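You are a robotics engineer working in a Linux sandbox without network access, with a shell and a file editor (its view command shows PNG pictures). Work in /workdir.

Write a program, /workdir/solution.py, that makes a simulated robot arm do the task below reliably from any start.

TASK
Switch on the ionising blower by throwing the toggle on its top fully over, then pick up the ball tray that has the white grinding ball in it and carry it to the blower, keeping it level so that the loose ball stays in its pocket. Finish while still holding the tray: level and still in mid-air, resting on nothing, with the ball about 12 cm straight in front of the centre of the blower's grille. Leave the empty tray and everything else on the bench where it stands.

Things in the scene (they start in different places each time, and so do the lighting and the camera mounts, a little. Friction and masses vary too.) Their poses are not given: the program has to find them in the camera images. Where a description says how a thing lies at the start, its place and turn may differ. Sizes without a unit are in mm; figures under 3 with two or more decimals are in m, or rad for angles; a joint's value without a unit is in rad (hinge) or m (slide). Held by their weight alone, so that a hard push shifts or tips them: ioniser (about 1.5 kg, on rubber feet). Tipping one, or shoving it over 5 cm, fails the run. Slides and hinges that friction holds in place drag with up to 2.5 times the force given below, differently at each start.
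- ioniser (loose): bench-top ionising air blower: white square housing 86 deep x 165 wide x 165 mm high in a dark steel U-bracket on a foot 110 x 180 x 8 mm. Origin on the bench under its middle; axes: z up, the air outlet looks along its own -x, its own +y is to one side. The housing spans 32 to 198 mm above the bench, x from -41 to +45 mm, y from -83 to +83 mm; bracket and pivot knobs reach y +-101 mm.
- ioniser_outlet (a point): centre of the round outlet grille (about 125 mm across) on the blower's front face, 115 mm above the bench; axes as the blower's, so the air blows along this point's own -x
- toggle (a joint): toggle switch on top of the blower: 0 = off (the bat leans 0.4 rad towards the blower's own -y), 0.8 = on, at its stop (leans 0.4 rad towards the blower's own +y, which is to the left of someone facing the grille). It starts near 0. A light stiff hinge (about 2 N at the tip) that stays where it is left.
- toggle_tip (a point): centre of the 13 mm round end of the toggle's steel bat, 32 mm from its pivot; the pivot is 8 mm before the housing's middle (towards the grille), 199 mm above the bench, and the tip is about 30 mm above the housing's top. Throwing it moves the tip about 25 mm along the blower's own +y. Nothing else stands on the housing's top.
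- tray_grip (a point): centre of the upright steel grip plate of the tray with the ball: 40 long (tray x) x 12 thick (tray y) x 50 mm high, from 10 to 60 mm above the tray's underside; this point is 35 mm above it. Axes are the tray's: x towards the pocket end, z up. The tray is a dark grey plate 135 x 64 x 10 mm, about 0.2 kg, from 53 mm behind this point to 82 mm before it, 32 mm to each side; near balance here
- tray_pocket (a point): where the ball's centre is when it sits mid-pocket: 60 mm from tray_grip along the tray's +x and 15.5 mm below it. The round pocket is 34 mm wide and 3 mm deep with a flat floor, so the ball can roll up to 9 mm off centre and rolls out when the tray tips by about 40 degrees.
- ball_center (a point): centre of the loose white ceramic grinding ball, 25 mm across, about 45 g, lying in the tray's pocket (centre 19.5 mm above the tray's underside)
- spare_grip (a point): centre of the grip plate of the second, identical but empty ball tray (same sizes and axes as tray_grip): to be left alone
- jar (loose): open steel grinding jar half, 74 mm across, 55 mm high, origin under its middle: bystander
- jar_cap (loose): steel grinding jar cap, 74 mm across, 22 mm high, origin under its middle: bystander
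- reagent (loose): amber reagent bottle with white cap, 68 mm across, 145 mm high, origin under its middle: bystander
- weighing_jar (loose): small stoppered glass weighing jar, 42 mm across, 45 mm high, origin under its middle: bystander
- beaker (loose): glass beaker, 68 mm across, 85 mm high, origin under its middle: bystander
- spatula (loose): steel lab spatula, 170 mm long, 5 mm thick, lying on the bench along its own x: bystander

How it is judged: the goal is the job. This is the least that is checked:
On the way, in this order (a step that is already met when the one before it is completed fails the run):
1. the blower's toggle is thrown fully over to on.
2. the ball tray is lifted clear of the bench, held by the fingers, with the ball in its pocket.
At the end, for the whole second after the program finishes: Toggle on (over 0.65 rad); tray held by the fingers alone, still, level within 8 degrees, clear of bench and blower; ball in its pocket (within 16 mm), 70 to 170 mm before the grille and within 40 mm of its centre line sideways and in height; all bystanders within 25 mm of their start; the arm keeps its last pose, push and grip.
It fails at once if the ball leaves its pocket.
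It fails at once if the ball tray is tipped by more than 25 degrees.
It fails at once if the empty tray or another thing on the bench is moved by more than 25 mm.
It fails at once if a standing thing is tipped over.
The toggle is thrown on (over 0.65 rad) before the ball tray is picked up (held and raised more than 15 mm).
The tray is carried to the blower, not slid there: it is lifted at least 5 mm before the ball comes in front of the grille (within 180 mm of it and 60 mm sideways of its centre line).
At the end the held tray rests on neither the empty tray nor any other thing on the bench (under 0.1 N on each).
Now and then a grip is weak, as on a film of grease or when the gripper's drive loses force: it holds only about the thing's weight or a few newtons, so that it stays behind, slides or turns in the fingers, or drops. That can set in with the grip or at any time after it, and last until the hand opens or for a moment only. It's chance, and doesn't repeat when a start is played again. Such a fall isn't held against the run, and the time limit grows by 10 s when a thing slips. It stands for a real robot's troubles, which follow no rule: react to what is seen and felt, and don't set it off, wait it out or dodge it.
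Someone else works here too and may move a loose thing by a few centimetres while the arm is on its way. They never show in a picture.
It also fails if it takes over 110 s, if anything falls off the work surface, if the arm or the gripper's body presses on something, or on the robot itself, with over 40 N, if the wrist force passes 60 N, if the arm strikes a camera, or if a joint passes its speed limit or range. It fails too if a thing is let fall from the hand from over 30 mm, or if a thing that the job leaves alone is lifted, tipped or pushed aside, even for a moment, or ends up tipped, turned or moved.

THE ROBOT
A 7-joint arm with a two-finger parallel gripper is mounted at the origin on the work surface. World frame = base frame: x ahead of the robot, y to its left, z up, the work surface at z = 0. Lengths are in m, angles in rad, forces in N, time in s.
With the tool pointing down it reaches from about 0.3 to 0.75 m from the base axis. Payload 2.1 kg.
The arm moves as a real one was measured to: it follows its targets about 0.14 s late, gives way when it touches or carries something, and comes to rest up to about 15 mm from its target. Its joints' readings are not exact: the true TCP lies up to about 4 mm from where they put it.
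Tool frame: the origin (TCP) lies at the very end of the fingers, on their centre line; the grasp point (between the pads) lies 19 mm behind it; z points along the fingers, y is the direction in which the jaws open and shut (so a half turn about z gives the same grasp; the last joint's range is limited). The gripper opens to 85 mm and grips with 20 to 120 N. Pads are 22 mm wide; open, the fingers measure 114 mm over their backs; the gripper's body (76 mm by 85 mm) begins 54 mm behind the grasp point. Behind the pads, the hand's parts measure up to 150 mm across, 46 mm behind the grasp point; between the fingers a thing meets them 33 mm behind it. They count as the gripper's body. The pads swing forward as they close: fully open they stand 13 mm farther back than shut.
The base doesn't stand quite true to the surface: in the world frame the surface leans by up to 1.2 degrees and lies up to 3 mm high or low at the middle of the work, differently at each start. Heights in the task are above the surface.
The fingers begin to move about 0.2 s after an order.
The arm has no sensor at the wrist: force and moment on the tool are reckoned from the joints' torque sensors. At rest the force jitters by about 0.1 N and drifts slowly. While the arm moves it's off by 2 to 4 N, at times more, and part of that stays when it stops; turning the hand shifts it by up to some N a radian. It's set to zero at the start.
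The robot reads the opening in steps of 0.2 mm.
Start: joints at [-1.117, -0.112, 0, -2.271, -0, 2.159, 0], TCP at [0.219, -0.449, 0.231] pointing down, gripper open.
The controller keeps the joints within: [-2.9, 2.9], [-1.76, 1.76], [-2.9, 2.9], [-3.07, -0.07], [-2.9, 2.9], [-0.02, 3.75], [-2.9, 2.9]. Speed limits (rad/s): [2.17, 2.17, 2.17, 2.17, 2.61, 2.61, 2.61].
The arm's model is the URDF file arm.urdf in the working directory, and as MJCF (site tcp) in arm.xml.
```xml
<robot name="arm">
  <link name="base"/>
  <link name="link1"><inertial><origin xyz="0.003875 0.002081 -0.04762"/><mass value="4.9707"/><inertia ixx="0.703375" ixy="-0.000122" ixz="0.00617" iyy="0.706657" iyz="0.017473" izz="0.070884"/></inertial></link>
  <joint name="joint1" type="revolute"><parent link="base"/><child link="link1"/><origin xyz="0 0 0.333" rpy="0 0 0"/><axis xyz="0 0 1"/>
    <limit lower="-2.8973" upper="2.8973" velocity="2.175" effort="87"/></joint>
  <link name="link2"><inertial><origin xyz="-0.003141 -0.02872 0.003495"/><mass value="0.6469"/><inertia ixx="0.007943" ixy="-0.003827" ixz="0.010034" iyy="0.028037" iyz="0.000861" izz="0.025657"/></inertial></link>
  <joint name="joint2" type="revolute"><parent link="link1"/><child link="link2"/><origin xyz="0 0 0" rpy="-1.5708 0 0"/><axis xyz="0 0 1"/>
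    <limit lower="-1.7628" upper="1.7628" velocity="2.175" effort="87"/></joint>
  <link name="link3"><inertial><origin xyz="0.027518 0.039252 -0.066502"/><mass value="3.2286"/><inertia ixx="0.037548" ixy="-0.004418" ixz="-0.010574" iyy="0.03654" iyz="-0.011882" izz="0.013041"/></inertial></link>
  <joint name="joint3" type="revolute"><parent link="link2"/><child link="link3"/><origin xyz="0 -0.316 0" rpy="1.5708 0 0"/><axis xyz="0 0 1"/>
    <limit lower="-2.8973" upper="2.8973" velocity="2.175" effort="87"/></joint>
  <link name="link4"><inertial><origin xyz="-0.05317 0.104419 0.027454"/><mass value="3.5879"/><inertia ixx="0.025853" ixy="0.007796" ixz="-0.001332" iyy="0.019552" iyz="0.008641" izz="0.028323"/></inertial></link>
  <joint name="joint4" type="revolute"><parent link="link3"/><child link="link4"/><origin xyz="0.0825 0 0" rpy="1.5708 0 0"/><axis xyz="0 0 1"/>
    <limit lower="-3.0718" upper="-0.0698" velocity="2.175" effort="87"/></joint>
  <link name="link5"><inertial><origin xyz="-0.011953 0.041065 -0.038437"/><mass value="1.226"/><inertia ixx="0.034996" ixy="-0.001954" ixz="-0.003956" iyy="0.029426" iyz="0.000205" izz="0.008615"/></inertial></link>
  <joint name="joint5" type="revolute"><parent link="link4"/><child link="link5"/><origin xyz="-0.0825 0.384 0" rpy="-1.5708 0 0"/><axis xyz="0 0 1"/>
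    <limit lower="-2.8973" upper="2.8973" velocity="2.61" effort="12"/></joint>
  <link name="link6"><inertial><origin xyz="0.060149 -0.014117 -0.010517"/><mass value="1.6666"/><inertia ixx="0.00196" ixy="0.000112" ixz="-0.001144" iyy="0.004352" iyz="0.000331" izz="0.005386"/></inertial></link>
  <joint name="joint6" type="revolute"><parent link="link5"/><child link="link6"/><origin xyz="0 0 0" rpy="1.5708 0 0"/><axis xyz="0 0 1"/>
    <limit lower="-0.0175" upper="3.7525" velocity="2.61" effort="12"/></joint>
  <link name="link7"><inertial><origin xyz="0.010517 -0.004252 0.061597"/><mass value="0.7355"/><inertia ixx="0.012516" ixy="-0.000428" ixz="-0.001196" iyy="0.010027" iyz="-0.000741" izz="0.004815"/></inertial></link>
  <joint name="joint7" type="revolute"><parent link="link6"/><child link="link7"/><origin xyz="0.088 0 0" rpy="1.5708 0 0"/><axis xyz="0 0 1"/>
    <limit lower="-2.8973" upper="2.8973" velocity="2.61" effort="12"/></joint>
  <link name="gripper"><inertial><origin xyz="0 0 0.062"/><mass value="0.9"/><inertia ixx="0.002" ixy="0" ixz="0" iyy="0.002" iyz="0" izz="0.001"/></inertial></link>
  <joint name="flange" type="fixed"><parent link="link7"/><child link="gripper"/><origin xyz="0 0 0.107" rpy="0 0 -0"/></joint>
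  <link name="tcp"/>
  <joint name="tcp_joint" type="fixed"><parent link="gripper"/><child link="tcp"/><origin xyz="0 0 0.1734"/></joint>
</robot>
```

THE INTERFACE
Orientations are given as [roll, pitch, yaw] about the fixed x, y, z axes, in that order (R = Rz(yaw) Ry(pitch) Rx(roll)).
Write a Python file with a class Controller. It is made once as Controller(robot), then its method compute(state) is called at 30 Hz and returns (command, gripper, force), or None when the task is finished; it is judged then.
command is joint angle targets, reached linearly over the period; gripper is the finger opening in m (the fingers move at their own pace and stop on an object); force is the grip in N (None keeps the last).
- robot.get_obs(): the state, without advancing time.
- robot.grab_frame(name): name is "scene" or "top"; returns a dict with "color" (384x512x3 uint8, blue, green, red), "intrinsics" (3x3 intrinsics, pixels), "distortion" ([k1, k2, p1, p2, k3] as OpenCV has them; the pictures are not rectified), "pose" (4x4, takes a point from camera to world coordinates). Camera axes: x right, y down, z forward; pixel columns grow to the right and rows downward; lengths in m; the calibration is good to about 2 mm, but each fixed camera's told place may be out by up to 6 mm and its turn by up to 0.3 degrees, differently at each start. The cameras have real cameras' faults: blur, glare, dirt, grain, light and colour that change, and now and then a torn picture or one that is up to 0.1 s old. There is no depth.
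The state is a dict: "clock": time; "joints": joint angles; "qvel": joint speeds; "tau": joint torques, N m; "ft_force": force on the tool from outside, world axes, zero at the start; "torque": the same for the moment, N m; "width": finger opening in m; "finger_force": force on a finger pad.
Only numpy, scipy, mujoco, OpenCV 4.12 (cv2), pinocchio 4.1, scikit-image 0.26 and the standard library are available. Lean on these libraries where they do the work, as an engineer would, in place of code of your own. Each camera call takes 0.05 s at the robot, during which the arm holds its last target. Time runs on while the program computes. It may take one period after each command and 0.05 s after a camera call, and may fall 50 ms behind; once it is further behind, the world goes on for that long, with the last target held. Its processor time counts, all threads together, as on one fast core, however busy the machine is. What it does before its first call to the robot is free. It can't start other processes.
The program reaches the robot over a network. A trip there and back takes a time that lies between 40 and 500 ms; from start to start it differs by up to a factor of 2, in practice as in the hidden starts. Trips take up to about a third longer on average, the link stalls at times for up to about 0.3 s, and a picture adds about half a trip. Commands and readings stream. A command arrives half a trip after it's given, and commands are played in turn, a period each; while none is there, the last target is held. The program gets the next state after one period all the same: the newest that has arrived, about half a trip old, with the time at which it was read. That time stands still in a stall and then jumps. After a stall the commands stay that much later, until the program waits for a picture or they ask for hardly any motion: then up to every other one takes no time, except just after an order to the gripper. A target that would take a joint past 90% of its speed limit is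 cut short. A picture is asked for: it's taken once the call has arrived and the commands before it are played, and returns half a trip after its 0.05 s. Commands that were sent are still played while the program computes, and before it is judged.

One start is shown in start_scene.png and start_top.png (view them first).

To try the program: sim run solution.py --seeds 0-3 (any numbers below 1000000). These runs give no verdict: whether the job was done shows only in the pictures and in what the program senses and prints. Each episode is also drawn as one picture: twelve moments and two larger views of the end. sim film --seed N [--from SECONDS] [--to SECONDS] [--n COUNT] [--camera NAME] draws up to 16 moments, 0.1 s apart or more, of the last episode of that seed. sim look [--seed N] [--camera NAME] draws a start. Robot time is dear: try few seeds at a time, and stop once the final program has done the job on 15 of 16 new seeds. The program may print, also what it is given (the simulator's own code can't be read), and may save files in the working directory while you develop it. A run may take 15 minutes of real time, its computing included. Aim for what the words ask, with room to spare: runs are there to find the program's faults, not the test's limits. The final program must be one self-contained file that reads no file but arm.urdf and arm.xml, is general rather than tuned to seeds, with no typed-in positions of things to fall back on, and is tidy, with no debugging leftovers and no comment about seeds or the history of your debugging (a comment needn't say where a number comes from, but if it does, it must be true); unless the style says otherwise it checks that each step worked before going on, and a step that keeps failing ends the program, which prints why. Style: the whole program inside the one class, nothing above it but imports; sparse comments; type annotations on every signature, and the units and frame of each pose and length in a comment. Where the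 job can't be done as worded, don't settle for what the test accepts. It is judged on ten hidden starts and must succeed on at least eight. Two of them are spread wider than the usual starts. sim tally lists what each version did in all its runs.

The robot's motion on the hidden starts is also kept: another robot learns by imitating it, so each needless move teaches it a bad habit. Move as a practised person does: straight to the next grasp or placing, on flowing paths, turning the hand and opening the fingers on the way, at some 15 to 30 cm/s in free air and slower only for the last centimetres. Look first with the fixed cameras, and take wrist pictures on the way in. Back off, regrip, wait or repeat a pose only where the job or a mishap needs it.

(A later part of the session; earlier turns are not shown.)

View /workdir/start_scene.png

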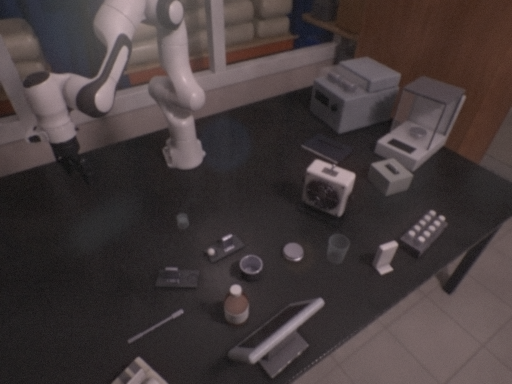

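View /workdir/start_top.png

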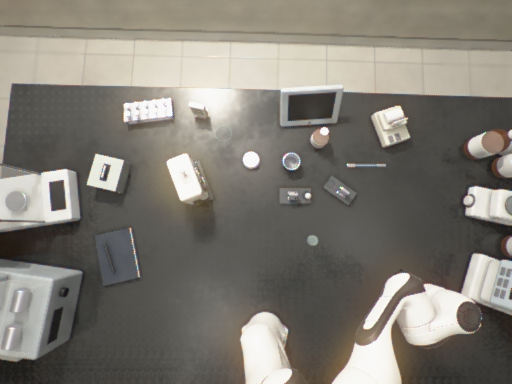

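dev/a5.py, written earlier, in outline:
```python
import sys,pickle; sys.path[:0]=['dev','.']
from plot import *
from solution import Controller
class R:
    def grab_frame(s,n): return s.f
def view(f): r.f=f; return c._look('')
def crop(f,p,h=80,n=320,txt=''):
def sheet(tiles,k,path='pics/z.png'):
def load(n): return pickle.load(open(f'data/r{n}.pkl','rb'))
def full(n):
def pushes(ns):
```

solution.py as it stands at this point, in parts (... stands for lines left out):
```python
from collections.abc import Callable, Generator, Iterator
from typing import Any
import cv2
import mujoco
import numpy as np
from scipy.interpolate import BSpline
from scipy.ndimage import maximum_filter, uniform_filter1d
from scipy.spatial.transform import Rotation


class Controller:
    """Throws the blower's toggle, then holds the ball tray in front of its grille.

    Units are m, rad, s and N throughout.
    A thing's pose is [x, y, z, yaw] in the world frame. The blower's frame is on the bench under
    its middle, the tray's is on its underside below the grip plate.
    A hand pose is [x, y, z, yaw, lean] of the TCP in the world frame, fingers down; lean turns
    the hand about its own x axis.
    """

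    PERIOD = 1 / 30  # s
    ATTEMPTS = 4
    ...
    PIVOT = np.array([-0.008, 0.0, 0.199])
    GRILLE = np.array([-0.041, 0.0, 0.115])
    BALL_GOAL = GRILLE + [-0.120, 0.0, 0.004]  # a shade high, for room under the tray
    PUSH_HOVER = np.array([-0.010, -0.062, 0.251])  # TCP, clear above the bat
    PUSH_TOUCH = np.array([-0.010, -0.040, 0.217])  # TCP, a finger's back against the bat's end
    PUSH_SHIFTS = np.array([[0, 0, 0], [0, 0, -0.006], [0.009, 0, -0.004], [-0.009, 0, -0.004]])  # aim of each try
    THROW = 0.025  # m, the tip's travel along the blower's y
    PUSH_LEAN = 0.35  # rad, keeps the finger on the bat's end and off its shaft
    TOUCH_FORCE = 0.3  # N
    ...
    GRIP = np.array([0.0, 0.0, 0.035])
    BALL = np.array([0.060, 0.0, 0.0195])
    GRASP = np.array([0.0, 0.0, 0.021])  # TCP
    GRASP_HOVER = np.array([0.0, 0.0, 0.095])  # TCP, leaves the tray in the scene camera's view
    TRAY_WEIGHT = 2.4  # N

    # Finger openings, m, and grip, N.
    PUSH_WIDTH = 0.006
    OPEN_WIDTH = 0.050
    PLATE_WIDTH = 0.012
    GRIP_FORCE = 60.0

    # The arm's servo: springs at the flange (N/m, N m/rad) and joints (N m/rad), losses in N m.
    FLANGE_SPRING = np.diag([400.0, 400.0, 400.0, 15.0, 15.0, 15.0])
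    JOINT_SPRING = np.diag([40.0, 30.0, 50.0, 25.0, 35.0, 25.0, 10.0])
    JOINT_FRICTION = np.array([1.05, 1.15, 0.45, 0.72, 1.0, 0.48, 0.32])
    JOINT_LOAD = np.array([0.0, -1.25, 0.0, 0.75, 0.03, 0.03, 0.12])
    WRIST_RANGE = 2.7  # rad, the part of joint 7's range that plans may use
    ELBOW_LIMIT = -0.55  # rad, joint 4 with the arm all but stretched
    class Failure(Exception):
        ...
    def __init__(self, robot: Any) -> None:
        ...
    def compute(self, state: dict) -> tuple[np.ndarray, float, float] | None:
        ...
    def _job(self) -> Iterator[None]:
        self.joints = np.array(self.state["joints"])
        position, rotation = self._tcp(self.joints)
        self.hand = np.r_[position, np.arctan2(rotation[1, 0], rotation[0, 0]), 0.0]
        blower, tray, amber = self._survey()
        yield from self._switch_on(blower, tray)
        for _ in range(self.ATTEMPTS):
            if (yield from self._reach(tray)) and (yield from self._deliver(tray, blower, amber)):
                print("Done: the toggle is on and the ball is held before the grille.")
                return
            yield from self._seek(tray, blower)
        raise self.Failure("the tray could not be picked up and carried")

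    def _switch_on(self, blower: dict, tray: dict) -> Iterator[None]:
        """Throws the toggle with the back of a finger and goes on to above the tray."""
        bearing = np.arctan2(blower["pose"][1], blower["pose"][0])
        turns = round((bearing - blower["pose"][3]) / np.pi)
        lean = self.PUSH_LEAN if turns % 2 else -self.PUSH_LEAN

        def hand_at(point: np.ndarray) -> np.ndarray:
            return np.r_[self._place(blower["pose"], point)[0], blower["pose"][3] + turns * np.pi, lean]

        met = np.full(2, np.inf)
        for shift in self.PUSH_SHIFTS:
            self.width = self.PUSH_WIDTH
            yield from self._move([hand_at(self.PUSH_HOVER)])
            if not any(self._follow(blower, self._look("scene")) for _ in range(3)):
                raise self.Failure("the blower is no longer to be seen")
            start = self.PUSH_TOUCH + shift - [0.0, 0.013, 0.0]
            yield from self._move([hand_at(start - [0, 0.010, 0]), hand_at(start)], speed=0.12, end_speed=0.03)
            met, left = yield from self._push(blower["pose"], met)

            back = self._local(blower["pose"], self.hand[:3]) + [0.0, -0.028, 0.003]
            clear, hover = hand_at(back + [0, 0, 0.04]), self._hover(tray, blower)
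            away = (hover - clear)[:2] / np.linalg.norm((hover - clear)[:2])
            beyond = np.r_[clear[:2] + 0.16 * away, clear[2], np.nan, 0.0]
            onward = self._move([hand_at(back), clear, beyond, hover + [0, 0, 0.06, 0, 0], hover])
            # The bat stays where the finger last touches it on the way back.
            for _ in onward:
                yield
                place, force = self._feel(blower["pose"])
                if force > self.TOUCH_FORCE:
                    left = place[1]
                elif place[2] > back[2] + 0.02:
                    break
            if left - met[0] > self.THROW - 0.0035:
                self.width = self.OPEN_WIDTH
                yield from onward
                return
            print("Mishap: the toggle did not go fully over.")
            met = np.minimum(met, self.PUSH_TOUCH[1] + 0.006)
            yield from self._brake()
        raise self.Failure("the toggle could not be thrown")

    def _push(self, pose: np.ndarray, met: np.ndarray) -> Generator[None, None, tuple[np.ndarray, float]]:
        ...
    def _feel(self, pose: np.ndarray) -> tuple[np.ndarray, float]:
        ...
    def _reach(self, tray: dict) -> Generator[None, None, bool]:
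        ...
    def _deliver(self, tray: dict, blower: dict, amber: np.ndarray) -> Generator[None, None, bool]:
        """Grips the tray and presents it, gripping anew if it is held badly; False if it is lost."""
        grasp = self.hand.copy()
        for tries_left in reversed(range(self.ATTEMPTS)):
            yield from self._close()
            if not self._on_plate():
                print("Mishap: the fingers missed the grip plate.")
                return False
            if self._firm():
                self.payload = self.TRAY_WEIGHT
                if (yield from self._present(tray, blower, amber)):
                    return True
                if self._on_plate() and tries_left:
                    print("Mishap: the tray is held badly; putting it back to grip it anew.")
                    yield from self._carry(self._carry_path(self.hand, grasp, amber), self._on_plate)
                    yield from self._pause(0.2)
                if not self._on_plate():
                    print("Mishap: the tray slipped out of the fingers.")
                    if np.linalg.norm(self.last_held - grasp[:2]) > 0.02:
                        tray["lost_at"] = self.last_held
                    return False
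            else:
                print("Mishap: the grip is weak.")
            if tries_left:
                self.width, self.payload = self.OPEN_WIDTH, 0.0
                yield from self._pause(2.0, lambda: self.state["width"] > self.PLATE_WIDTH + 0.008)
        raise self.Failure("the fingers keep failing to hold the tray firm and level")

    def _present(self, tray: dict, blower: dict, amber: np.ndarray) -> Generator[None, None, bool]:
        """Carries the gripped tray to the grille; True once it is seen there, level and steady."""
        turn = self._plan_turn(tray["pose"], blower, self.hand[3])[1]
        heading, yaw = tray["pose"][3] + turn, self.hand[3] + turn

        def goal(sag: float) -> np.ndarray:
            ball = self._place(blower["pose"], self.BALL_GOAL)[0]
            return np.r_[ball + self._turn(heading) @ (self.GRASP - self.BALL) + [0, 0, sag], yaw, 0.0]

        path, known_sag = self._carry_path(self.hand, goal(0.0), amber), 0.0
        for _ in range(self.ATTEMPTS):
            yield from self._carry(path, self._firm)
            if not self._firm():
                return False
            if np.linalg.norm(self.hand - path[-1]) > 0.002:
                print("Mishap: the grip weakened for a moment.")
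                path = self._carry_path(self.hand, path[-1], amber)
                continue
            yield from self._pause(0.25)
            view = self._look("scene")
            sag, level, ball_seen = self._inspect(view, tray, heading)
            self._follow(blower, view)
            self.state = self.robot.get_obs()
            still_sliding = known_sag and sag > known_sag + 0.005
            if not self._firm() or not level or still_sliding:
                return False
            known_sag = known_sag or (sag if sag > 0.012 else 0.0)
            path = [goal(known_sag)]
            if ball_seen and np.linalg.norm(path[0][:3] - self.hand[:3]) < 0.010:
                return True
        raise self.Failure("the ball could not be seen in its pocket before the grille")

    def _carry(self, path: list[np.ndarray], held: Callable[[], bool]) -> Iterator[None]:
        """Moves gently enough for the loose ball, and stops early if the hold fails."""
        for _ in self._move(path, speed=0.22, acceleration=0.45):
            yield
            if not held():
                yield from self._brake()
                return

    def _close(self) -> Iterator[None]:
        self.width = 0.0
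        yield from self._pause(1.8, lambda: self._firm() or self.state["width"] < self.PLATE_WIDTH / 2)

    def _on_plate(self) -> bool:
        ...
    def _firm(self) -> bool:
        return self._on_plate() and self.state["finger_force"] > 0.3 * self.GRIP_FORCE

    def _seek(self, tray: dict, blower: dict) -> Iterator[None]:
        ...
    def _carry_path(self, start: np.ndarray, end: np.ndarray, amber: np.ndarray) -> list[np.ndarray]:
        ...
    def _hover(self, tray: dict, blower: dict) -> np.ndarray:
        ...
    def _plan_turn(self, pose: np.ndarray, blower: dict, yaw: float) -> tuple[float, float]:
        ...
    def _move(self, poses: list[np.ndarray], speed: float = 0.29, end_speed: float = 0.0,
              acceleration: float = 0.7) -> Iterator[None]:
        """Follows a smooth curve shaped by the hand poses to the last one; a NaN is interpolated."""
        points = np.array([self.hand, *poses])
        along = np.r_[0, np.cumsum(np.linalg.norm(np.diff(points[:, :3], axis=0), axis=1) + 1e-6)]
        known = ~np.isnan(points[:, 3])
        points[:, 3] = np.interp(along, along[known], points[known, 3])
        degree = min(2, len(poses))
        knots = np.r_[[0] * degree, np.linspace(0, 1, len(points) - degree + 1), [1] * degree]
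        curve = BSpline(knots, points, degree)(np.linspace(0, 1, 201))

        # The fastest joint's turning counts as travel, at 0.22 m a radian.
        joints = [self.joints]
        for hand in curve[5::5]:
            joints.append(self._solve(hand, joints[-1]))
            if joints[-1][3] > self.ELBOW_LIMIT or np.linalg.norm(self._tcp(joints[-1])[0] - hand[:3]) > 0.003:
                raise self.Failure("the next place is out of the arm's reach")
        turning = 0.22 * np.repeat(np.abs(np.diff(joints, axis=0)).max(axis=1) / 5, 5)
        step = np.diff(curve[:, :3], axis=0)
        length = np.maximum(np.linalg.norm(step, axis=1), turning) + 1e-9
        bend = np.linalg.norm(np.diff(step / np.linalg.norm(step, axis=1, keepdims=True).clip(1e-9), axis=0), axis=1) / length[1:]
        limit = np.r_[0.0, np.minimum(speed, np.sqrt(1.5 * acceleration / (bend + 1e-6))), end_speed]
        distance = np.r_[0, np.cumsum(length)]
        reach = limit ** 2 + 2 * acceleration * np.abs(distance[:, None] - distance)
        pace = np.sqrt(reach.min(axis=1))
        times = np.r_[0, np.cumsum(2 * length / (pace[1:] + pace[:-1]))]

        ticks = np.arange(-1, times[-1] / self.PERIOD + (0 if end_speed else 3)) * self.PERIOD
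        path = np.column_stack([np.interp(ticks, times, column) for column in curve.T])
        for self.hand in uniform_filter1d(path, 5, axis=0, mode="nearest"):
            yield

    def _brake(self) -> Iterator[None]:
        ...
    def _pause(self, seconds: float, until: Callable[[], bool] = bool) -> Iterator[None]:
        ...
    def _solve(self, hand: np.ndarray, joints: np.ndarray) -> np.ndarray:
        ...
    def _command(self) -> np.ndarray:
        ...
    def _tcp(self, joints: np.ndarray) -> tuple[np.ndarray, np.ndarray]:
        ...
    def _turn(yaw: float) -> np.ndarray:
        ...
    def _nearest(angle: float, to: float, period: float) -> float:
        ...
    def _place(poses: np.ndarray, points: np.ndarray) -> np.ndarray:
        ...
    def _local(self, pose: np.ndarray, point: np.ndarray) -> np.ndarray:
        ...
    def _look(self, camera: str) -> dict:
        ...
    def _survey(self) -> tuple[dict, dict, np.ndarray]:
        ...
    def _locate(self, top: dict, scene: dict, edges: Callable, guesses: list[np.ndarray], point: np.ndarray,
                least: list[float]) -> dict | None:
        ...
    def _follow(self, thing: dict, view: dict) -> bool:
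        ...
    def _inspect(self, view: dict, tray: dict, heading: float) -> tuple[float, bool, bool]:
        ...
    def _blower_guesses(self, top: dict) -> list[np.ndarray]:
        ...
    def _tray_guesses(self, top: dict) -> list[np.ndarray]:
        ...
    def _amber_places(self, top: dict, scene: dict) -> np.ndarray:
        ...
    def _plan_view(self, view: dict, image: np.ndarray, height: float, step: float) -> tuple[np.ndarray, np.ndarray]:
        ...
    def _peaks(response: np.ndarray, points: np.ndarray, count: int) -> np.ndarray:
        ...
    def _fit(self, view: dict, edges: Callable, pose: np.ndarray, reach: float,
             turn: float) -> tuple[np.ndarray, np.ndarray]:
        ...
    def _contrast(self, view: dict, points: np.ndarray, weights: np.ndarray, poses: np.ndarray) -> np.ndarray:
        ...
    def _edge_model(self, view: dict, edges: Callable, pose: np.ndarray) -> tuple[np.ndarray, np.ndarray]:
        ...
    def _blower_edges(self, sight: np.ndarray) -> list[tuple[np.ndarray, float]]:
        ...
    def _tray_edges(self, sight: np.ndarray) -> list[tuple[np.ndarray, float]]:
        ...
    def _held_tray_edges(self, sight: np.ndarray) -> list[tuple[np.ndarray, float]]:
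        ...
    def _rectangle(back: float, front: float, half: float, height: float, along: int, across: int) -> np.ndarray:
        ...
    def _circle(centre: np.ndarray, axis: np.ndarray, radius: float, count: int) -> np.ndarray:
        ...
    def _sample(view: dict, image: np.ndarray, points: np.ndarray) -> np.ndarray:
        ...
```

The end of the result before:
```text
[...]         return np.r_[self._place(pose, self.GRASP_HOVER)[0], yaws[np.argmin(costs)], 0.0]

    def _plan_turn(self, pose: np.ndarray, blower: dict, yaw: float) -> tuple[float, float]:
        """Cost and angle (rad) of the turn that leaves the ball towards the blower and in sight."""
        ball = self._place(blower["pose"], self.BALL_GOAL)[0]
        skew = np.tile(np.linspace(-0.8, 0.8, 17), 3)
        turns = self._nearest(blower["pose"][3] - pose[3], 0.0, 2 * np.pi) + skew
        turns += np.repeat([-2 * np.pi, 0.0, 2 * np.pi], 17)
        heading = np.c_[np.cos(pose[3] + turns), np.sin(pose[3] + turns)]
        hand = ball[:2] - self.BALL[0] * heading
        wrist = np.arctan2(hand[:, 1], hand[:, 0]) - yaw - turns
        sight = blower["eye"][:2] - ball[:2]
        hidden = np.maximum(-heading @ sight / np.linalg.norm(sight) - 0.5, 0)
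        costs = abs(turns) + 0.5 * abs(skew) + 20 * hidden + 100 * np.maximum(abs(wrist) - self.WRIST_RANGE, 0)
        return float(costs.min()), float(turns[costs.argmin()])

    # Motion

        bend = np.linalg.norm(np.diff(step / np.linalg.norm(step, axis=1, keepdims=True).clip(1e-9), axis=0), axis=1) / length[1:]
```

```bash
cd /workdir; python -c "
import sys; sys.path.insert(0,'dev')
from a5 import *
full(29)
L,pics,th,fin=load(29); T=[]
for ph,n,i,f,st in pics[3:]:
    T.append(crop(f,fk(st['joints'])-[0,0,.0 if fk(st['joints'])[2]>.105 else .06],64,400,ph))
sheet(T,4)
for k in (-2,-1):
  ph,n,i,f,st=pics[k]; c.hand=L[i-1]['p']; ig=[k for k,l in enumerate(L[:i]) if l['w']==0 and L[k-1]['w']>0][-1]; print(c._inspect(view(f),th[1],fin[1][3]+c.hand[3]-L[ig]['p'][3]))
"
```

View /workdir/pics/z.png

View /workdir/pics/e.png

```text
(0.04, False, False)
(0.0, True, True)
```

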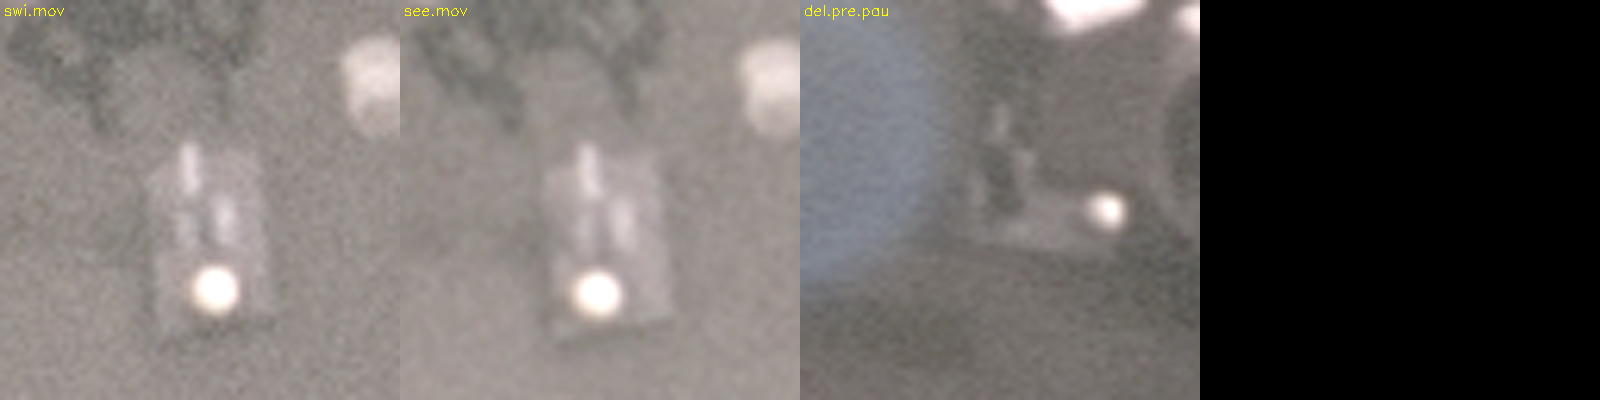

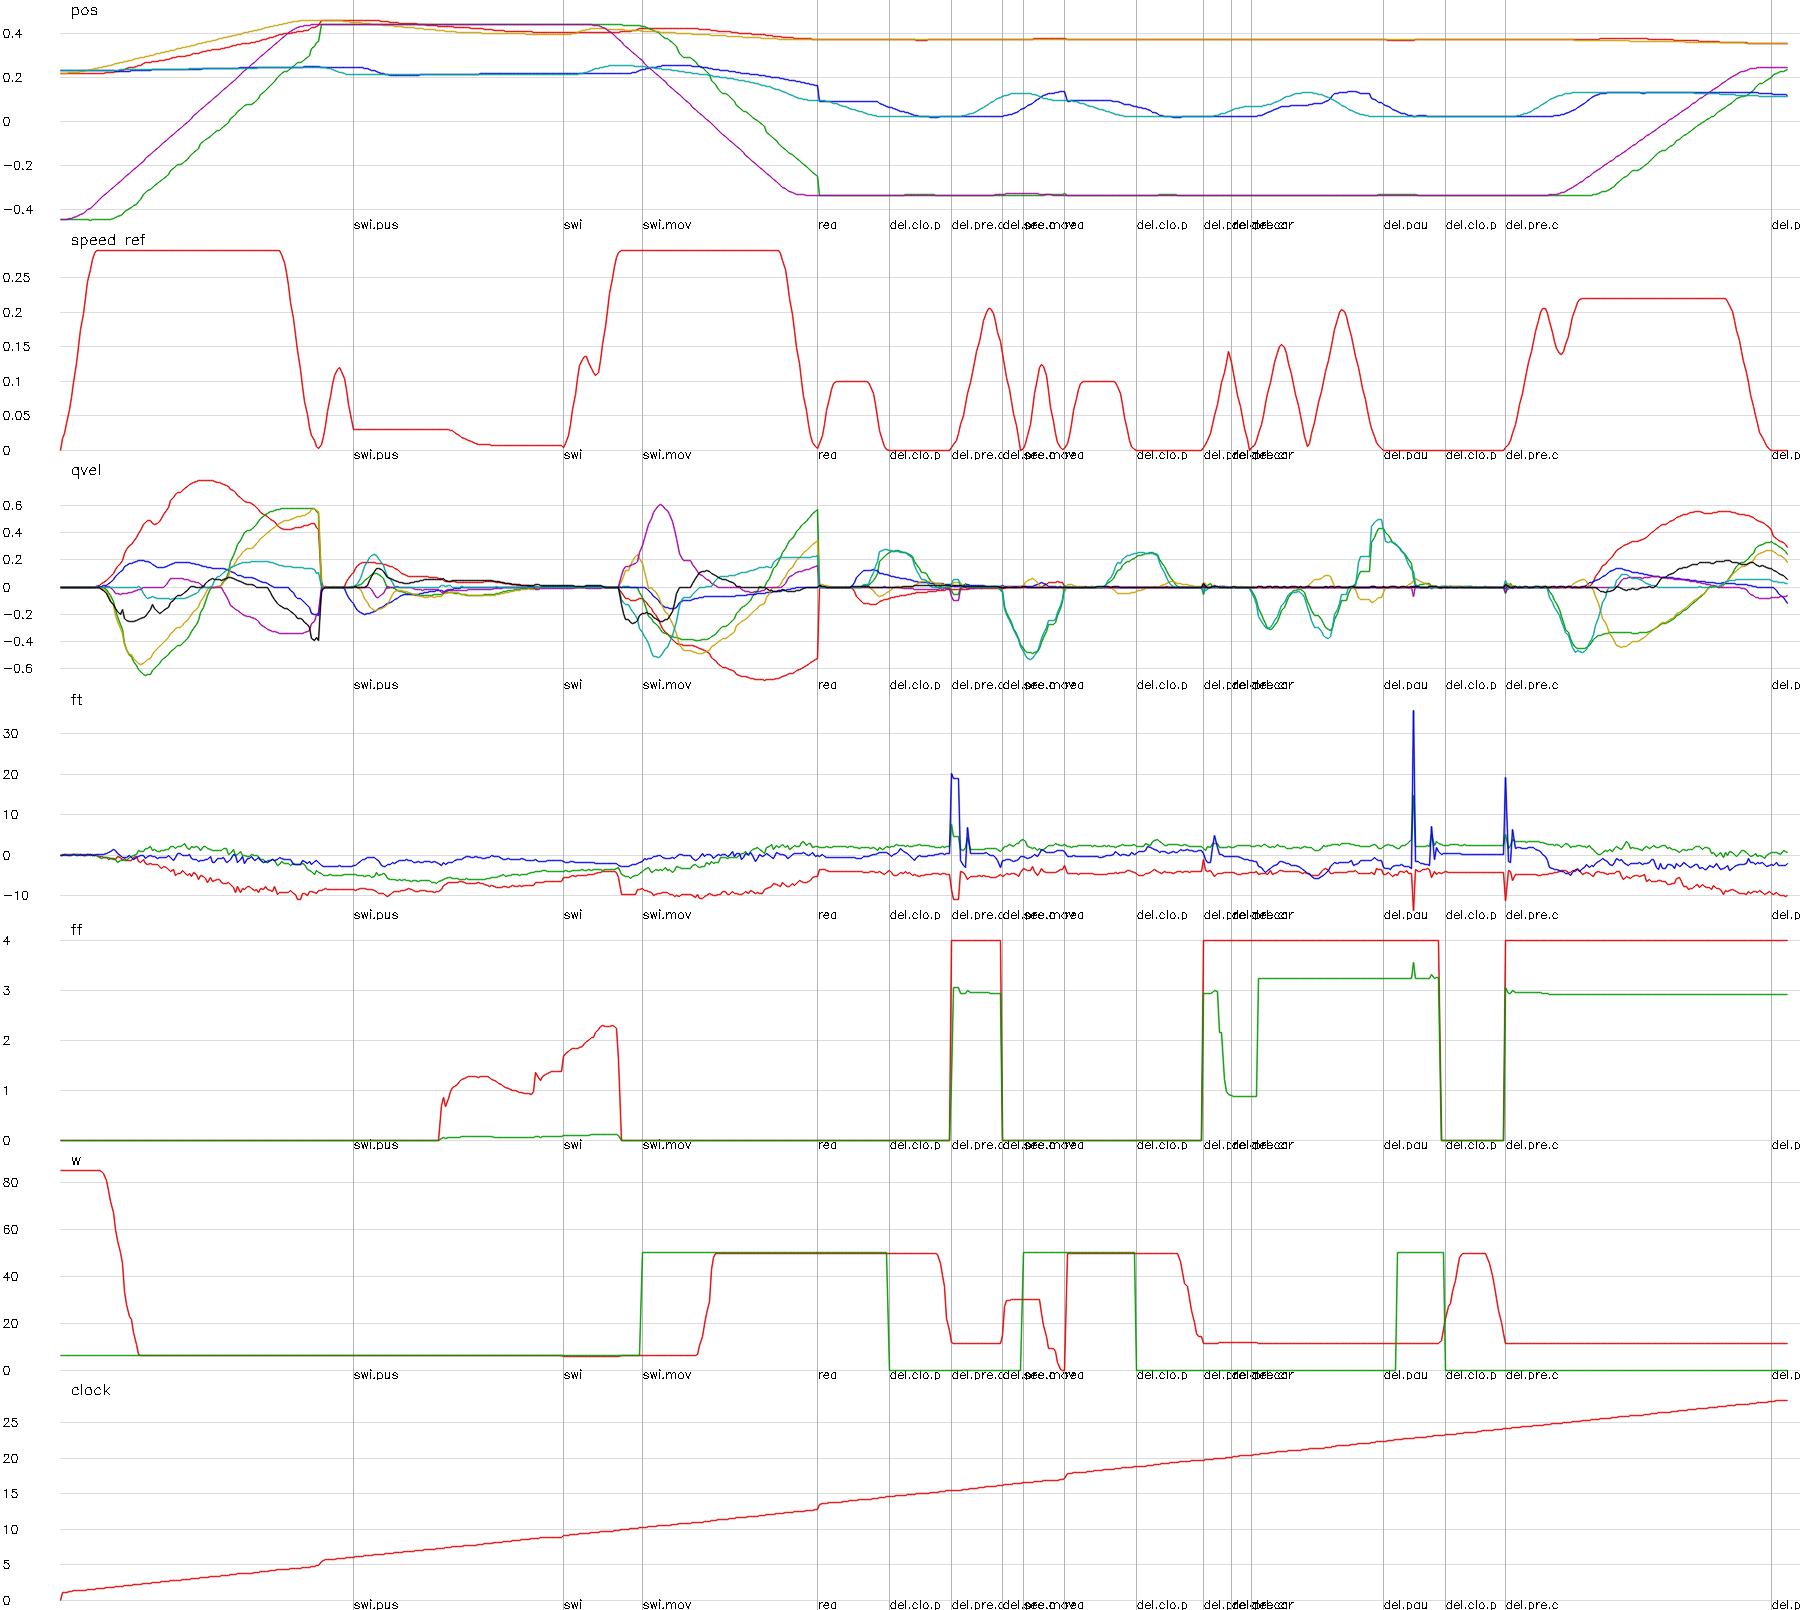

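```bash
cd /workdir; python - <<'E'
s=open('solution.py').read()
def rep(a,b):
    global s
    assert s.count(a)==1,(s.count(a),a); s=s.replace(a,b)
rep('''                    yield from self._carry(self._carry_path(self.hand, grasp, amber), self._on_plate)
                    yield from self._pause(0.2)
''','''                    yield from self._put_back(grasp, amber)
''')
rep('''    def _carry(self, path: list[np.ndarray], held: Callable[[], bool]) -> Iterator[None]:
        """Moves gently enough for the loose ball, and stops early if the hold fails."""
        for _ in self._move(path, speed=0.22, acceleration=0.45):''','''    def _put_back(self, grasp: np.ndarray, amber: np.ndarray) -> Iterator[None]:
        """Returns to the hand pose of the grasp, the last part slowly since the tray may hang low."""
        above = grasp + [0, 0, 0.045, 0, 0]
        if np.linalg.norm(self.hand[:2] - grasp[:2]) > 0.015:
            yield from self._carry(self._carry_path(self.hand, above, amber), self._on_plate)
        if self._on_plate():
            yield from self._carry([above, grasp] if self.hand[2] > above[2] else [grasp], self._on_plate, 0.08)
            yield from self._pause(0.2)

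    def _carry(self, path: list[np.ndarray], held: Callable[[], bool], speed: float = 0.22) -> Iterator[None]:
        """Moves gently enough for the loose ball (speed in m/s), and stops early if the hold fails."""
        for _ in self._move(path, speed, acceleration=0.45):''')
rep('> 0.3 * self.GRIP_FORCE','> self.FIRM_FORCE'); rep("    GRIP_FORCE = 60.0\n","    GRIP_FORCE = 60.0\n    FIRM_FORCE = 10.0\n")
rep("self._pause(1.8,","self._pause(2.2,")
rep('''        for _ in range(self.ATTEMPTS):
            if (yield from self._reach(tray))''','''        for attempt in range(self.ATTEMPTS):
            if attempt:
                yield from self._seek(tray, blower)
            if (yield from self._reach(tray))''')
rep('''                return
            yield from self._seek(tray, blower)
''','''                return
''')
rep('''        bend = np.linalg.norm(np.diff(step / np.linalg.norm(step, axis=1, keepdims=True).clip(1e-9), axis=0), axis=1) / length[1:]
''','''        course = step / np.linalg.norm(step, axis=1, keepdims=True).clip(1e-9)
        bend = np.linalg.norm(np.diff(course, axis=0), axis=1) / length[1:]
''')
rep('''        """Follows a smooth curve shaped by the hand poses to the last one; a NaN is interpolated."""''','''        """Follows a smooth curve shaped by the hand poses to the last one (m/s, m/s²); a NaN yaw is filled in."""'''.replace('²','^2'))
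rep('''        met = np.full(2, np.inf)
''','''        met = np.full(2, np.inf)  # m, blower's y of the TCP just before and after it first met the bat
''')
rep('''    Units are m, rad, s and N throughout.
''','''    Units are m, rad, s and N throughout. Each step is a generator that yields once a period.
''')
open('solution.py','w').write(s)
E
python -c "
import sys; sys.path.insert(0,'dev')
from a5 import *
for n in list(range(14,26))+[27,29]:
  L,pics,th,fin=load(n); vw=view(pics[3][3]); e=th[1]['pose']+th[1]['offset']; M=c._edge_model(vw,c._tray_edges,e)
  g=np.arange(-.056,.057,.002); D=np.stack(np.meshgrid(g,g,[0.],np.arange(-.32,.33,.08)),-1).reshape(-1,4); S=c._contrast(vw,*M,e+D).sum(1); r=np.hypot(D[:,0],D[:,1])
  print(n,'true %.1f false %.1f'%(S[r<.004].max(),S[r>.014].max()),end=' | ')
"; sed -n '/# Motion/,$p' solution.py; awk 'length>120' solution.py
```

```text
14 true 6.4 false 4.2 | 15 true 5.4 false 3.5 | 16 true 5.2 false 3.9 | 17 true 4.8 false 3.1 | 18 true 3.5 false 2.1 | 19 true 7.3 false 4.6 | 20 true 5.1 false 3.8 | 21 true 3.9 false 2.3 | 22 true 7.1 false 3.9 | 23 true 5.8 false 4.0 | 24 true 6.5 false 4.2 | 25 true 4.4 false 3.3 | 27 true 7.7 false 6.2 | 29 true 6.2 false 4.1 |     # Motion

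    def _move(self, poses: list[np.ndarray], speed: float = 0.29, end_speed: float = 0.0,
              acceleration: float = 0.7) -> Iterator[None]:
        """Follows a smooth curve shaped by the hand poses to the last one (m/s, m/s^2); a NaN yaw is filled in."""
        points = np.array([self.hand, *poses])
        along = np.r_[0, np.cumsum(np.linalg.norm(np.diff(points[:, :3], axis=0), axis=1) + 1e-6)]
        known = ~np.isnan(points[:, 3])
        points[:, 3] = np.interp(along, along[known], points[known, 3])
        degree = min(2, len(poses))
        knots = np.r_[[0] * degree, np.linspace(0, 1, len(points) - degree + 1), [1] * degree]
        curve = BSpline(knots, points, degree)(np.linspace(0, 1, 201))

        # The fastest joint's turning counts as travel, at 0.22 m a radian.
        joints = [self.joints]
        for hand in curve[5::5]:
            joints.append(self._solve(hand, joints[-1]))
            if joints[-1][3] > self.ELBOW_LIMIT or np.linalg.norm(self._tcp(joints[-1])[0] - hand[:3]) > 0.003:
                raise self.Failure("the next place is out of the arm's reach")
        turning = 0.22 * np.repeat(np.abs(np.diff(joints, axis=0)).max(axis=1) / 5, 5)
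        step = np.diff(curve[:, :3], axis=0)
        length = np.maximum(np.linalg.norm(step, axis=1), turning) + 1e-9
        course = step / np.linalg.norm(step, axis=1, keepdims=True).clip(1e-9)
        bend = np.linalg.norm(np.diff(course, axis=0), axis=1) / length[1:]
        limit = np.r_[0.0, np.minimum(speed, np.sqrt(1.5 * acceleration / (bend + 1e-6))), end_speed]
        distance = np.r_[0, np.cumsum(length)]
        reach = limit ** 2 + 2 * acceleration * np.abs(distance[:, None] - distance)
        pace = np.sqrt(reach.min(axis=1))
        times = np.r_[0, np.cumsum(2 * length / (pace[1:] + pace[:-1]))]

        ticks = np.arange(-1, times[-1] / self.PERIOD + (0 if end_speed else 3)) * self.PERIOD
        path = np.column_stack([np.interp(ticks, times, column) for column in curve.T])
        for self.hand in uniform_filter1d(path, 5, axis=0, mode="nearest"):
            yield

    def _brake(self) -> Iterator[None]:
        """Brings a move that was broken off gently to rest."""
        for step in np.linspace(self.stride, 0 * self.stride, 10)[1:]:
            self.hand = self.hand + step
            yield

    def _pause(self, seconds: float, until: Callable[[], bool] = bool) -> Iterator[None]:
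        for _ in range(round(seconds / self.PERIOD)):
            yield
            if until():
                return

    def _solve(self, hand: np.ndarray, joints: np.ndarray) -> np.ndarray:
        """Joint angles for a hand pose, from nearby ones, with the arm's twist drawn towards zero."""
        wanted = Rotation.from_euler("xz", [np.pi + hand[4], hand[3]]).as_matrix()
        jacobian = np.zeros((6, 7))
        for _ in range(2):
            position, rotation = self._tcp(joints)
            mujoco.mj_jacSite(self.model, self.data, jacobian[:3], jacobian[3:], self.model.site("tcp").id)
            error = np.r_[hand[:3] - position, cv2.Rodrigues(wanted @ rotation.T)[0].ravel()]
            relax = -0.05 * joints * [0, 0, 1, 0, 1, 0, 0]
            joints = joints + relax + np.linalg.pinv(jacobian) @ (error - jacobian @ relax)
        return joints

    def _command(self) -> np.ndarray:
        """Joint targets for the wanted hand pose, led by what friction and load will take away."""
        joints = self._solve(self.hand, self.joints)
        self.sliding = np.clip(self.sliding + (joints - self.joints) / 0.002, -1, 1)
        self.joints = joints

        jacobian = np.zeros((6, 7))
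        mujoco.mj_jacBody(self.model, self.data, jacobian[:3], jacobian[3:], self.model.body("gripper").id)
        spring = jacobian.T @ self.FLANGE_SPRING @ jacobian + self.JOINT_SPRING
        torque = self.JOINT_FRICTION * self.sliding + self.JOINT_LOAD + jacobian[2] * self.payload
        self.lead += 0.3 * (np.linalg.solve(spring, torque) - self.lead)
        return np.clip(joints + self.lead, *(self.model.jnt_range + [0.03, -0.03]).T)

    def _tcp(self, joints: np.ndarray) -> tuple[np.ndarray, np.ndarray]:
        """The TCP's position (m) and rotation in the world frame."""
        self.data.qpos[:] = joints
        mujoco.mj_kinematics(self.model, self.data)
        mujoco.mj_comPos(self.model, self.data)
        site = self.data.site("tcp")
        return site.xpos.copy(), site.xmat.reshape(3, 3).copy()

    # Geometry

    @staticmethod
    def _turn(yaw: float) -> np.ndarray:
        return Rotation.from_euler("z", yaw).as_matrix()

    @staticmethod
    def _nearest(angle: float, to: float, period: float) -> float:
        return angle + period * round((to - angle) / period)

    @staticmethod
    def _place(poses: np.ndarray, points: np.ndarray) -> np.ndarray:
        """Points of a thing (m, its own frame) in the world frame, for one pose or many."""
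        poses = poses[..., None, :]
        cos, sin = np.cos(poses[..., 3]), np.sin(poses[..., 3])
        x, y, z = np.atleast_2d(points).T
        return np.stack([cos * x - sin * y, sin * x + cos * y, z + 0 * cos], axis=-1) + poses[..., :3]

    def _local(self, pose: np.ndarray, point: np.ndarray) -> np.ndarray:
        """A world point (m) in a thing's own frame."""
        return (point - pose[:3]) @ self._turn(pose[3])

    # Vision

    def _look(self, camera: str) -> dict:
        view = dict(self.robot.grab_frame(camera))
        grey = cv2.GaussianBlur(view["color"].astype(np.float32).mean(axis=2), (0, 0), 0.7)
        view["grey"] = grey
        view["noise"] = 1.0 + 2.0 * float(np.median(np.abs(grey[::3, 3::3] - grey[::3, :-3:3])))
        view["eye"] = view["pose"][:3, 3]
        return view

    def _survey(self) -> tuple[dict, dict, np.ndarray]:
        """The blower, the ball tray and the bottle's place, from both cameras."""
        for _ in range(self.ATTEMPTS):
            top, scene = self._look("top"), self._look("scene")
            blower = self._locate(top, scene, self._blower_edges, self._blower_guesses(top), self.PIVOT, [6.0, 0.5])
            tray = self._locate(top, scene, self._tray_edges, self._tray_guesses(top), self.GRIP, [3.0, 1.8, 2.0])
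            if blower and tray:
                return blower, tray, self._amber_places(top, scene)
        raise self.Failure(f"the {'tray with the ball in it' if blower else 'blower'} was not found in the pictures")

    def _locate(self, top: dict, scene: dict, edges: Callable, guesses: list[np.ndarray], point: np.ndarray,
                least: list[float]) -> dict | None:
        """The best guess whose outlines score at least so much; a point of it (m, own frame) is triangulated."""
        fits = []
        for guess in guesses:
            above, top_parts = self._fit(top, edges, guess, 0.012, 0.16)
            aside, scene_parts = self._fit(scene, edges, above, 0.028, 0.08)
            parts = top_parts + scene_parts
            if (parts > least).all():
                fits.append((parts.sum() + parts[-1], above, aside, scene_parts.sum()))
        if not fits:
            return None
        match, above, aside, scene_match = max(fits, key=lambda fit: fit[0])
        # Least squares over both lines of sight and the point's known height above the bench.
        normal = np.diag([0.0, 0.0, 1.0])
        target = normal @ point
        for view, pose in ((top, above), (scene, aside)):
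            seen = self._place(pose, point)[0]
            ray = (seen - view["eye"]) / np.linalg.norm(seen - view["eye"])
            across = np.eye(3) - np.outer(ray, ray)
            normal, target = normal + across, target + across @ seen
        pose = np.r_[np.linalg.solve(normal, target) - self._turn(above[3]) @ point, above[3]]
        # "offset" takes a pose to where the scene camera, with its own errors, sees it.
        return {"pose": pose, "offset": aside - pose, "edges": edges, "match": match,
                "scene_match": scene_match, "eye": scene["eye"], "lost_at": None}

    def _follow(self, thing: dict, view: dict) -> bool:
        """Finds a thing again in a scene picture, and updates its pose if it has been moved."""
        expected = thing["pose"] + thing["offset"]
        stayed = self._fit(view, thing["edges"], expected, 0.0, 0.0)[1].sum()
        seen, parts = self._fit(view, thing["edges"], expected, 0.056, 0.32)
        if parts.sum() < 0.6 * thing["scene_match"]:
            return False
        if stayed < 0.85 * parts.sum():
            thing["pose"] = seen - thing["offset"]
        return True

    def _inspect(self, view: dict, tray: dict, heading: float) -> tuple[float, bool, bool]:
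        """How far the held tray has sunk in the fingers (m), whether it is level and has its ball."""
        pose = np.r_[self.hand[:3] - self.GRASP + tray["offset"][:3], heading]
        points, weights = self._edge_model(view, self._held_tray_edges, pose)
        sight = view["eye"] - pose[:3]
        side = np.array([-sight[1], sight[0], 0.0, 0.0]) / np.linalg.norm(sight[:2])
        shifts, sags = np.meshgrid(np.arange(-11, 12) * 0.002, np.arange(-8, 21) * 0.002)
        poses = pose + np.outer(shifts, side) - np.outer(sags, [0, 0, 1, 0])
        pitches = np.arange(-12, 13) * 0.035
        tilted = [Rotation.from_euler("y", pitch).apply(points - self.GRIP) + self.GRIP for pitch in pitches]
        parts = np.array([self._contrast(view, model, weights, poses) for model in tilted])
        near, far, wall, ball = parts.transpose(2, 0, 1).reshape(4, len(pitches), *sags.shape)
        ball = maximum_filter(ball, (1, 7, 9))  # it rolls about in its pocket
        scores = near + far + np.maximum(wall, 0) + ball
        best = np.unravel_index(scores.argmax(), scores.shape)
        level = scores.max() - scores[abs(pitches) < 0.08].max() < 0.25
        return float(sags[best[1:]]), bool(level), bool(ball[best] > 0.4)

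    def _blower_guesses(self, top: dict) -> list[np.ndarray]:
        """Poses of bright rectangles as large as the housing's top, facing the middle of the bench."""
        plan, points = self._plan_view(top, top["grey"], 0.198, 0.006)
        u, v = np.mgrid[-19:20, -19:20][::-1] * 0.006
        yaws = np.arange(24) * np.pi / 24
        responses = []
        for cos, sin in zip(np.cos(yaws), np.sin(yaws)):
            gap = np.maximum(abs(cos * u + sin * v) - 0.043, abs(cos * v - sin * u) - 0.083)
            inner, outer = gap < 0, (gap > 0) & (gap < 0.014)
            responses.append(cv2.filter2D(plan, -1, inner / inner.sum() - outer / outer.sum()))
        guesses = []
        for row, column in self._peaks(np.max(responses, axis=0), points, 4):
            place = points[row, column, :2]
            away = place - top["eye"][:2]
            yaw = yaws[np.argmax([response[row, column] for response in responses])]
            guesses.append(np.r_[place, 0.0, self._nearest(yaw, np.arctan2(away[1], away[0]), np.pi)])
        return guesses

    def _tray_guesses(self, top: dict) -> list[np.ndarray]:
        """Poses of the likeliest trays under bright spots as large as the ball."""
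        plan, points = self._plan_view(top, top["grey"], self.BALL[2], 0.003)
        radius = np.hypot(*np.mgrid[-7:8, -7:8])
        rim = cv2.dilate(cv2.GaussianBlur(plan, (0, 0), 1), np.uint8(abs(radius - 6.3) < 0.5))
        spots = cv2.erode(plan, np.uint8(radius < 2.1)) - rim
        yaws = np.arange(-np.pi, np.pi, 0.07)
        guesses = []
        for row, column in self._peaks(spots, points, 12):
            x, y, _ = points[row, column]
            poses = np.c_[x - self.BALL[0] * np.cos(yaws), y - self.BALL[0] * np.sin(yaws), 0 * yaws, yaws]
            scores = self._contrast(top, *self._edge_model(top, self._tray_edges, poses[0]), poses).sum(axis=1)
            guesses.append((scores.max(), poses[scores.argmax()]))
        return [pose for _, pose in sorted(guesses, key=lambda guess: -guess[0])[:3]]

    def _amber_places(self, top: dict, scene: dict) -> np.ndarray:
        """Places (x, y in m, world) where both cameras see amber at the bottle's shoulder height."""
        responses = []
        for view in (top, scene):
            colour = cv2.GaussianBlur(view["color"].astype(np.float32), (0, 0), 2)
            amber = (colour[..., 2] - colour[..., 1]) / (colour.sum(axis=2) + 30)
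            plan, points = self._plan_view(view, amber, 0.095, 0.008)
            responses.append(cv2.blur(plan, (5, 5)) - cv2.blur(plan, (25, 25)))
        return points[np.minimum(*responses) > 0.012][:, :2]

    def _plan_view(self, view: dict, image: np.ndarray, height: float, step: float) -> tuple[np.ndarray, np.ndarray]:
        """The image resampled on a level plane before the robot, and its world points (m)."""
        x, y = np.meshgrid(np.arange(0.1, 0.9, step), np.arange(-0.8, 0.8, step))
        points = np.stack([x, y, np.full_like(x, height)], axis=-1)
        return self._sample(view, image, points), points

    @staticmethod
    def _peaks(response: np.ndarray, points: np.ndarray, count: int) -> np.ndarray:
        """Rows and columns of the strongest local maxima within the arm's reach."""
        radius = np.hypot(points[..., 0], points[..., 1])
        peaks = (response == cv2.dilate(response, np.ones((9, 9), np.uint8))) & (radius > 0.25) & (radius < 0.82)
        return np.argwhere(peaks)[np.argsort(-response[peaks])[:count]]

    def _fit(self, view: dict, edges: Callable, pose: np.ndarray, reach: float,
             turn: float) -> tuple[np.ndarray, np.ndarray]:
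        """The pose within reach (m) and turn (rad) whose edges match best, and each outline's score."""
        model = self._edge_model(view, edges, pose)
        for reach, step, turn, swing in ((reach, 0.004, turn, 0.08), (0.004, 0.002, 0.06, 0.03),
                                         (0.0014, 0.0007, 0.02, 0.01)):
            shifts = np.arange(-reach, reach + step / 2, step)
            yaws = np.arange(-turn, turn + swing / 2, swing)
            poses = pose + np.stack(np.meshgrid(shifts, shifts, [0.0], yaws), axis=-1).reshape(-1, 4)
            parts = self._contrast(view, *model, poses)
            best = parts.sum(axis=1).argmax()
            pose = poses[best]
        return pose, parts[best]

    def _contrast(self, view: dict, points: np.ndarray, weights: np.ndarray, poses: np.ndarray) -> np.ndarray:
        """For each pose and outline, how much brighter the picture is on the outline's bright side."""
        samples = self._sample(view, view["grey"], self._place(np.float32(poses), np.float32(points)))
        bright, dark = np.split(samples, 2, axis=1)
        return np.arcsinh((bright - dark) / view["noise"]) @ weights

    def _edge_model(self, view: dict, edges: Callable, pose: np.ndarray) -> tuple[np.ndarray, np.ndarray]:
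        """Points on the bright and then the dark side of a thing's outlines (m, own frame), and weights."""
        sight = self._local(pose, view["eye"])
        sight /= np.linalg.norm(sight)
        outlines, weights = zip(*edges(sight))
        points, normals = np.hsplit(np.vstack(outlines), 2)
        step = 0.004 * normals / np.sqrt(np.maximum(1 - (normals @ sight) ** 2, 0.25))[:, None]
        counts = [len(outline) for outline in outlines]
        return np.vstack([points - step, points + step]), np.repeat(np.diag(np.divide(weights, counts)), counts, axis=0)

    def _blower_edges(self, sight: np.ndarray) -> list[tuple[np.ndarray, float]]:
        """The housing's white top and the dark grille (m, blower's frame), with their weights."""
        grille = self._circle(self.GRILLE, np.array([1.0, 0.0, 0.0]), 0.066, 32) * [1, 1, 1, -1, -1, -1]
        return [(self._rectangle(-0.040, 0.044, 0.082, 0.196, 8, 16), 2.0), (grille, 1.0)]

    def _tray_edges(self, sight: np.ndarray) -> list[tuple[np.ndarray, float]]:
        """The plate, the grip plate's top and the ball (m, tray's frame), with their weights."""
        return [(self._rectangle(-0.053, 0.082, 0.032, 0.010, 16, 8), 2.0),
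                (self._rectangle(-0.020, 0.020, 0.006, 0.060, 6, 1), 0.7),
                (self._circle(self.BALL, sight, 0.0125, 12), 0.7)]

    def _held_tray_edges(self, sight: np.ndarray) -> list[tuple[np.ndarray, float]]:
        """The plate's near and far edges, its dark wall and the ball (m, tray's frame), with weights."""
        plate = self._rectangle(-0.053, 0.082, 0.032, 0.010, 24, 10)
        depth, breadth = (plate[:, :2] @ [[sight[0], -sight[1]], [sight[1], sight[0]]]).T / np.linalg.norm(sight[:2])
        behind_fingers = (depth < 0) & (abs(breadth) < 0.025)
        behind_ball = np.linalg.norm(np.cross(plate[:, :3] - self.BALL, sight), axis=1) < 0.02
        seen, near = ~(behind_fingers | behind_ball), plate[:, 3:] @ sight > 0
        wall = plate[near] * [1, 1, 0, 0, 0, 0] + [0, 0, 0, 0, 0, 1]
        return [(plate[seen & near], 1.5), (plate[seen & ~near], 1.0), (wall, 1.0),
                (self._circle(self.BALL, sight, 0.0125, 12), 0.7)]

    @staticmethod
    def _rectangle(back: float, front: float, half: float, height: float, along: int, across: int) -> np.ndarray:
        """Rows of point (m) and outward normal round a level rectangle."""
        xs, ys = np.linspace(back, front, along + 2)[1:-1], np.linspace(-half, half, across + 2)[1:-1]
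        sides = [(x, sign * half, height, 0, sign, 0) for sign in (-1, 1) for x in xs]
        return np.array(sides + [(x, y, height, sign, 0, 0) for x, sign in ((back, -1), (front, 1)) for y in ys])

    @staticmethod
    def _circle(centre: np.ndarray, axis: np.ndarray, radius: float, count: int) -> np.ndarray:
        """Rows of point (m) and outward normal round a circle."""
        spoke = np.cross(axis, [0.0, 1.0, 0.0])
        turns = Rotation.from_rotvec(np.outer(np.arange(count) * 2 * np.pi / count, axis))
        normals = turns.apply(spoke / np.linalg.norm(spoke))
        return np.hstack([centre + radius * normals, normals])

    @staticmethod
    def _sample(view: dict, image: np.ndarray, points: np.ndarray) -> np.ndarray:
        """The image's values where a 2-D array of world points (m) appears in it."""
        local = np.float32(points - np.float32(view["eye"])) @ np.float32(view["pose"][:3, :3])
        x, y = local[..., 0] / local[..., 2], local[..., 1] / local[..., 2]
        k1, k2, p1, p2, k3 = map(float, view["distortion"])
        (fx, _, cx), (_, fy, cy) = view["intrinsics"][:2].tolist()
        r2 = x * x + y * y
        gain = 1 + r2 * (k1 + r2 * (k2 + r2 * k3)) + 2 * (p1 * y + p2 * x)
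        columns, rows = fx * (x * gain + p2 * r2) + cx, fy * (y * gain + p1 * r2) + cy
        return cv2.remap(image, columns, rows, cv2.INTER_LINEAR, borderMode=cv2.BORDER_REPLICATE)
```

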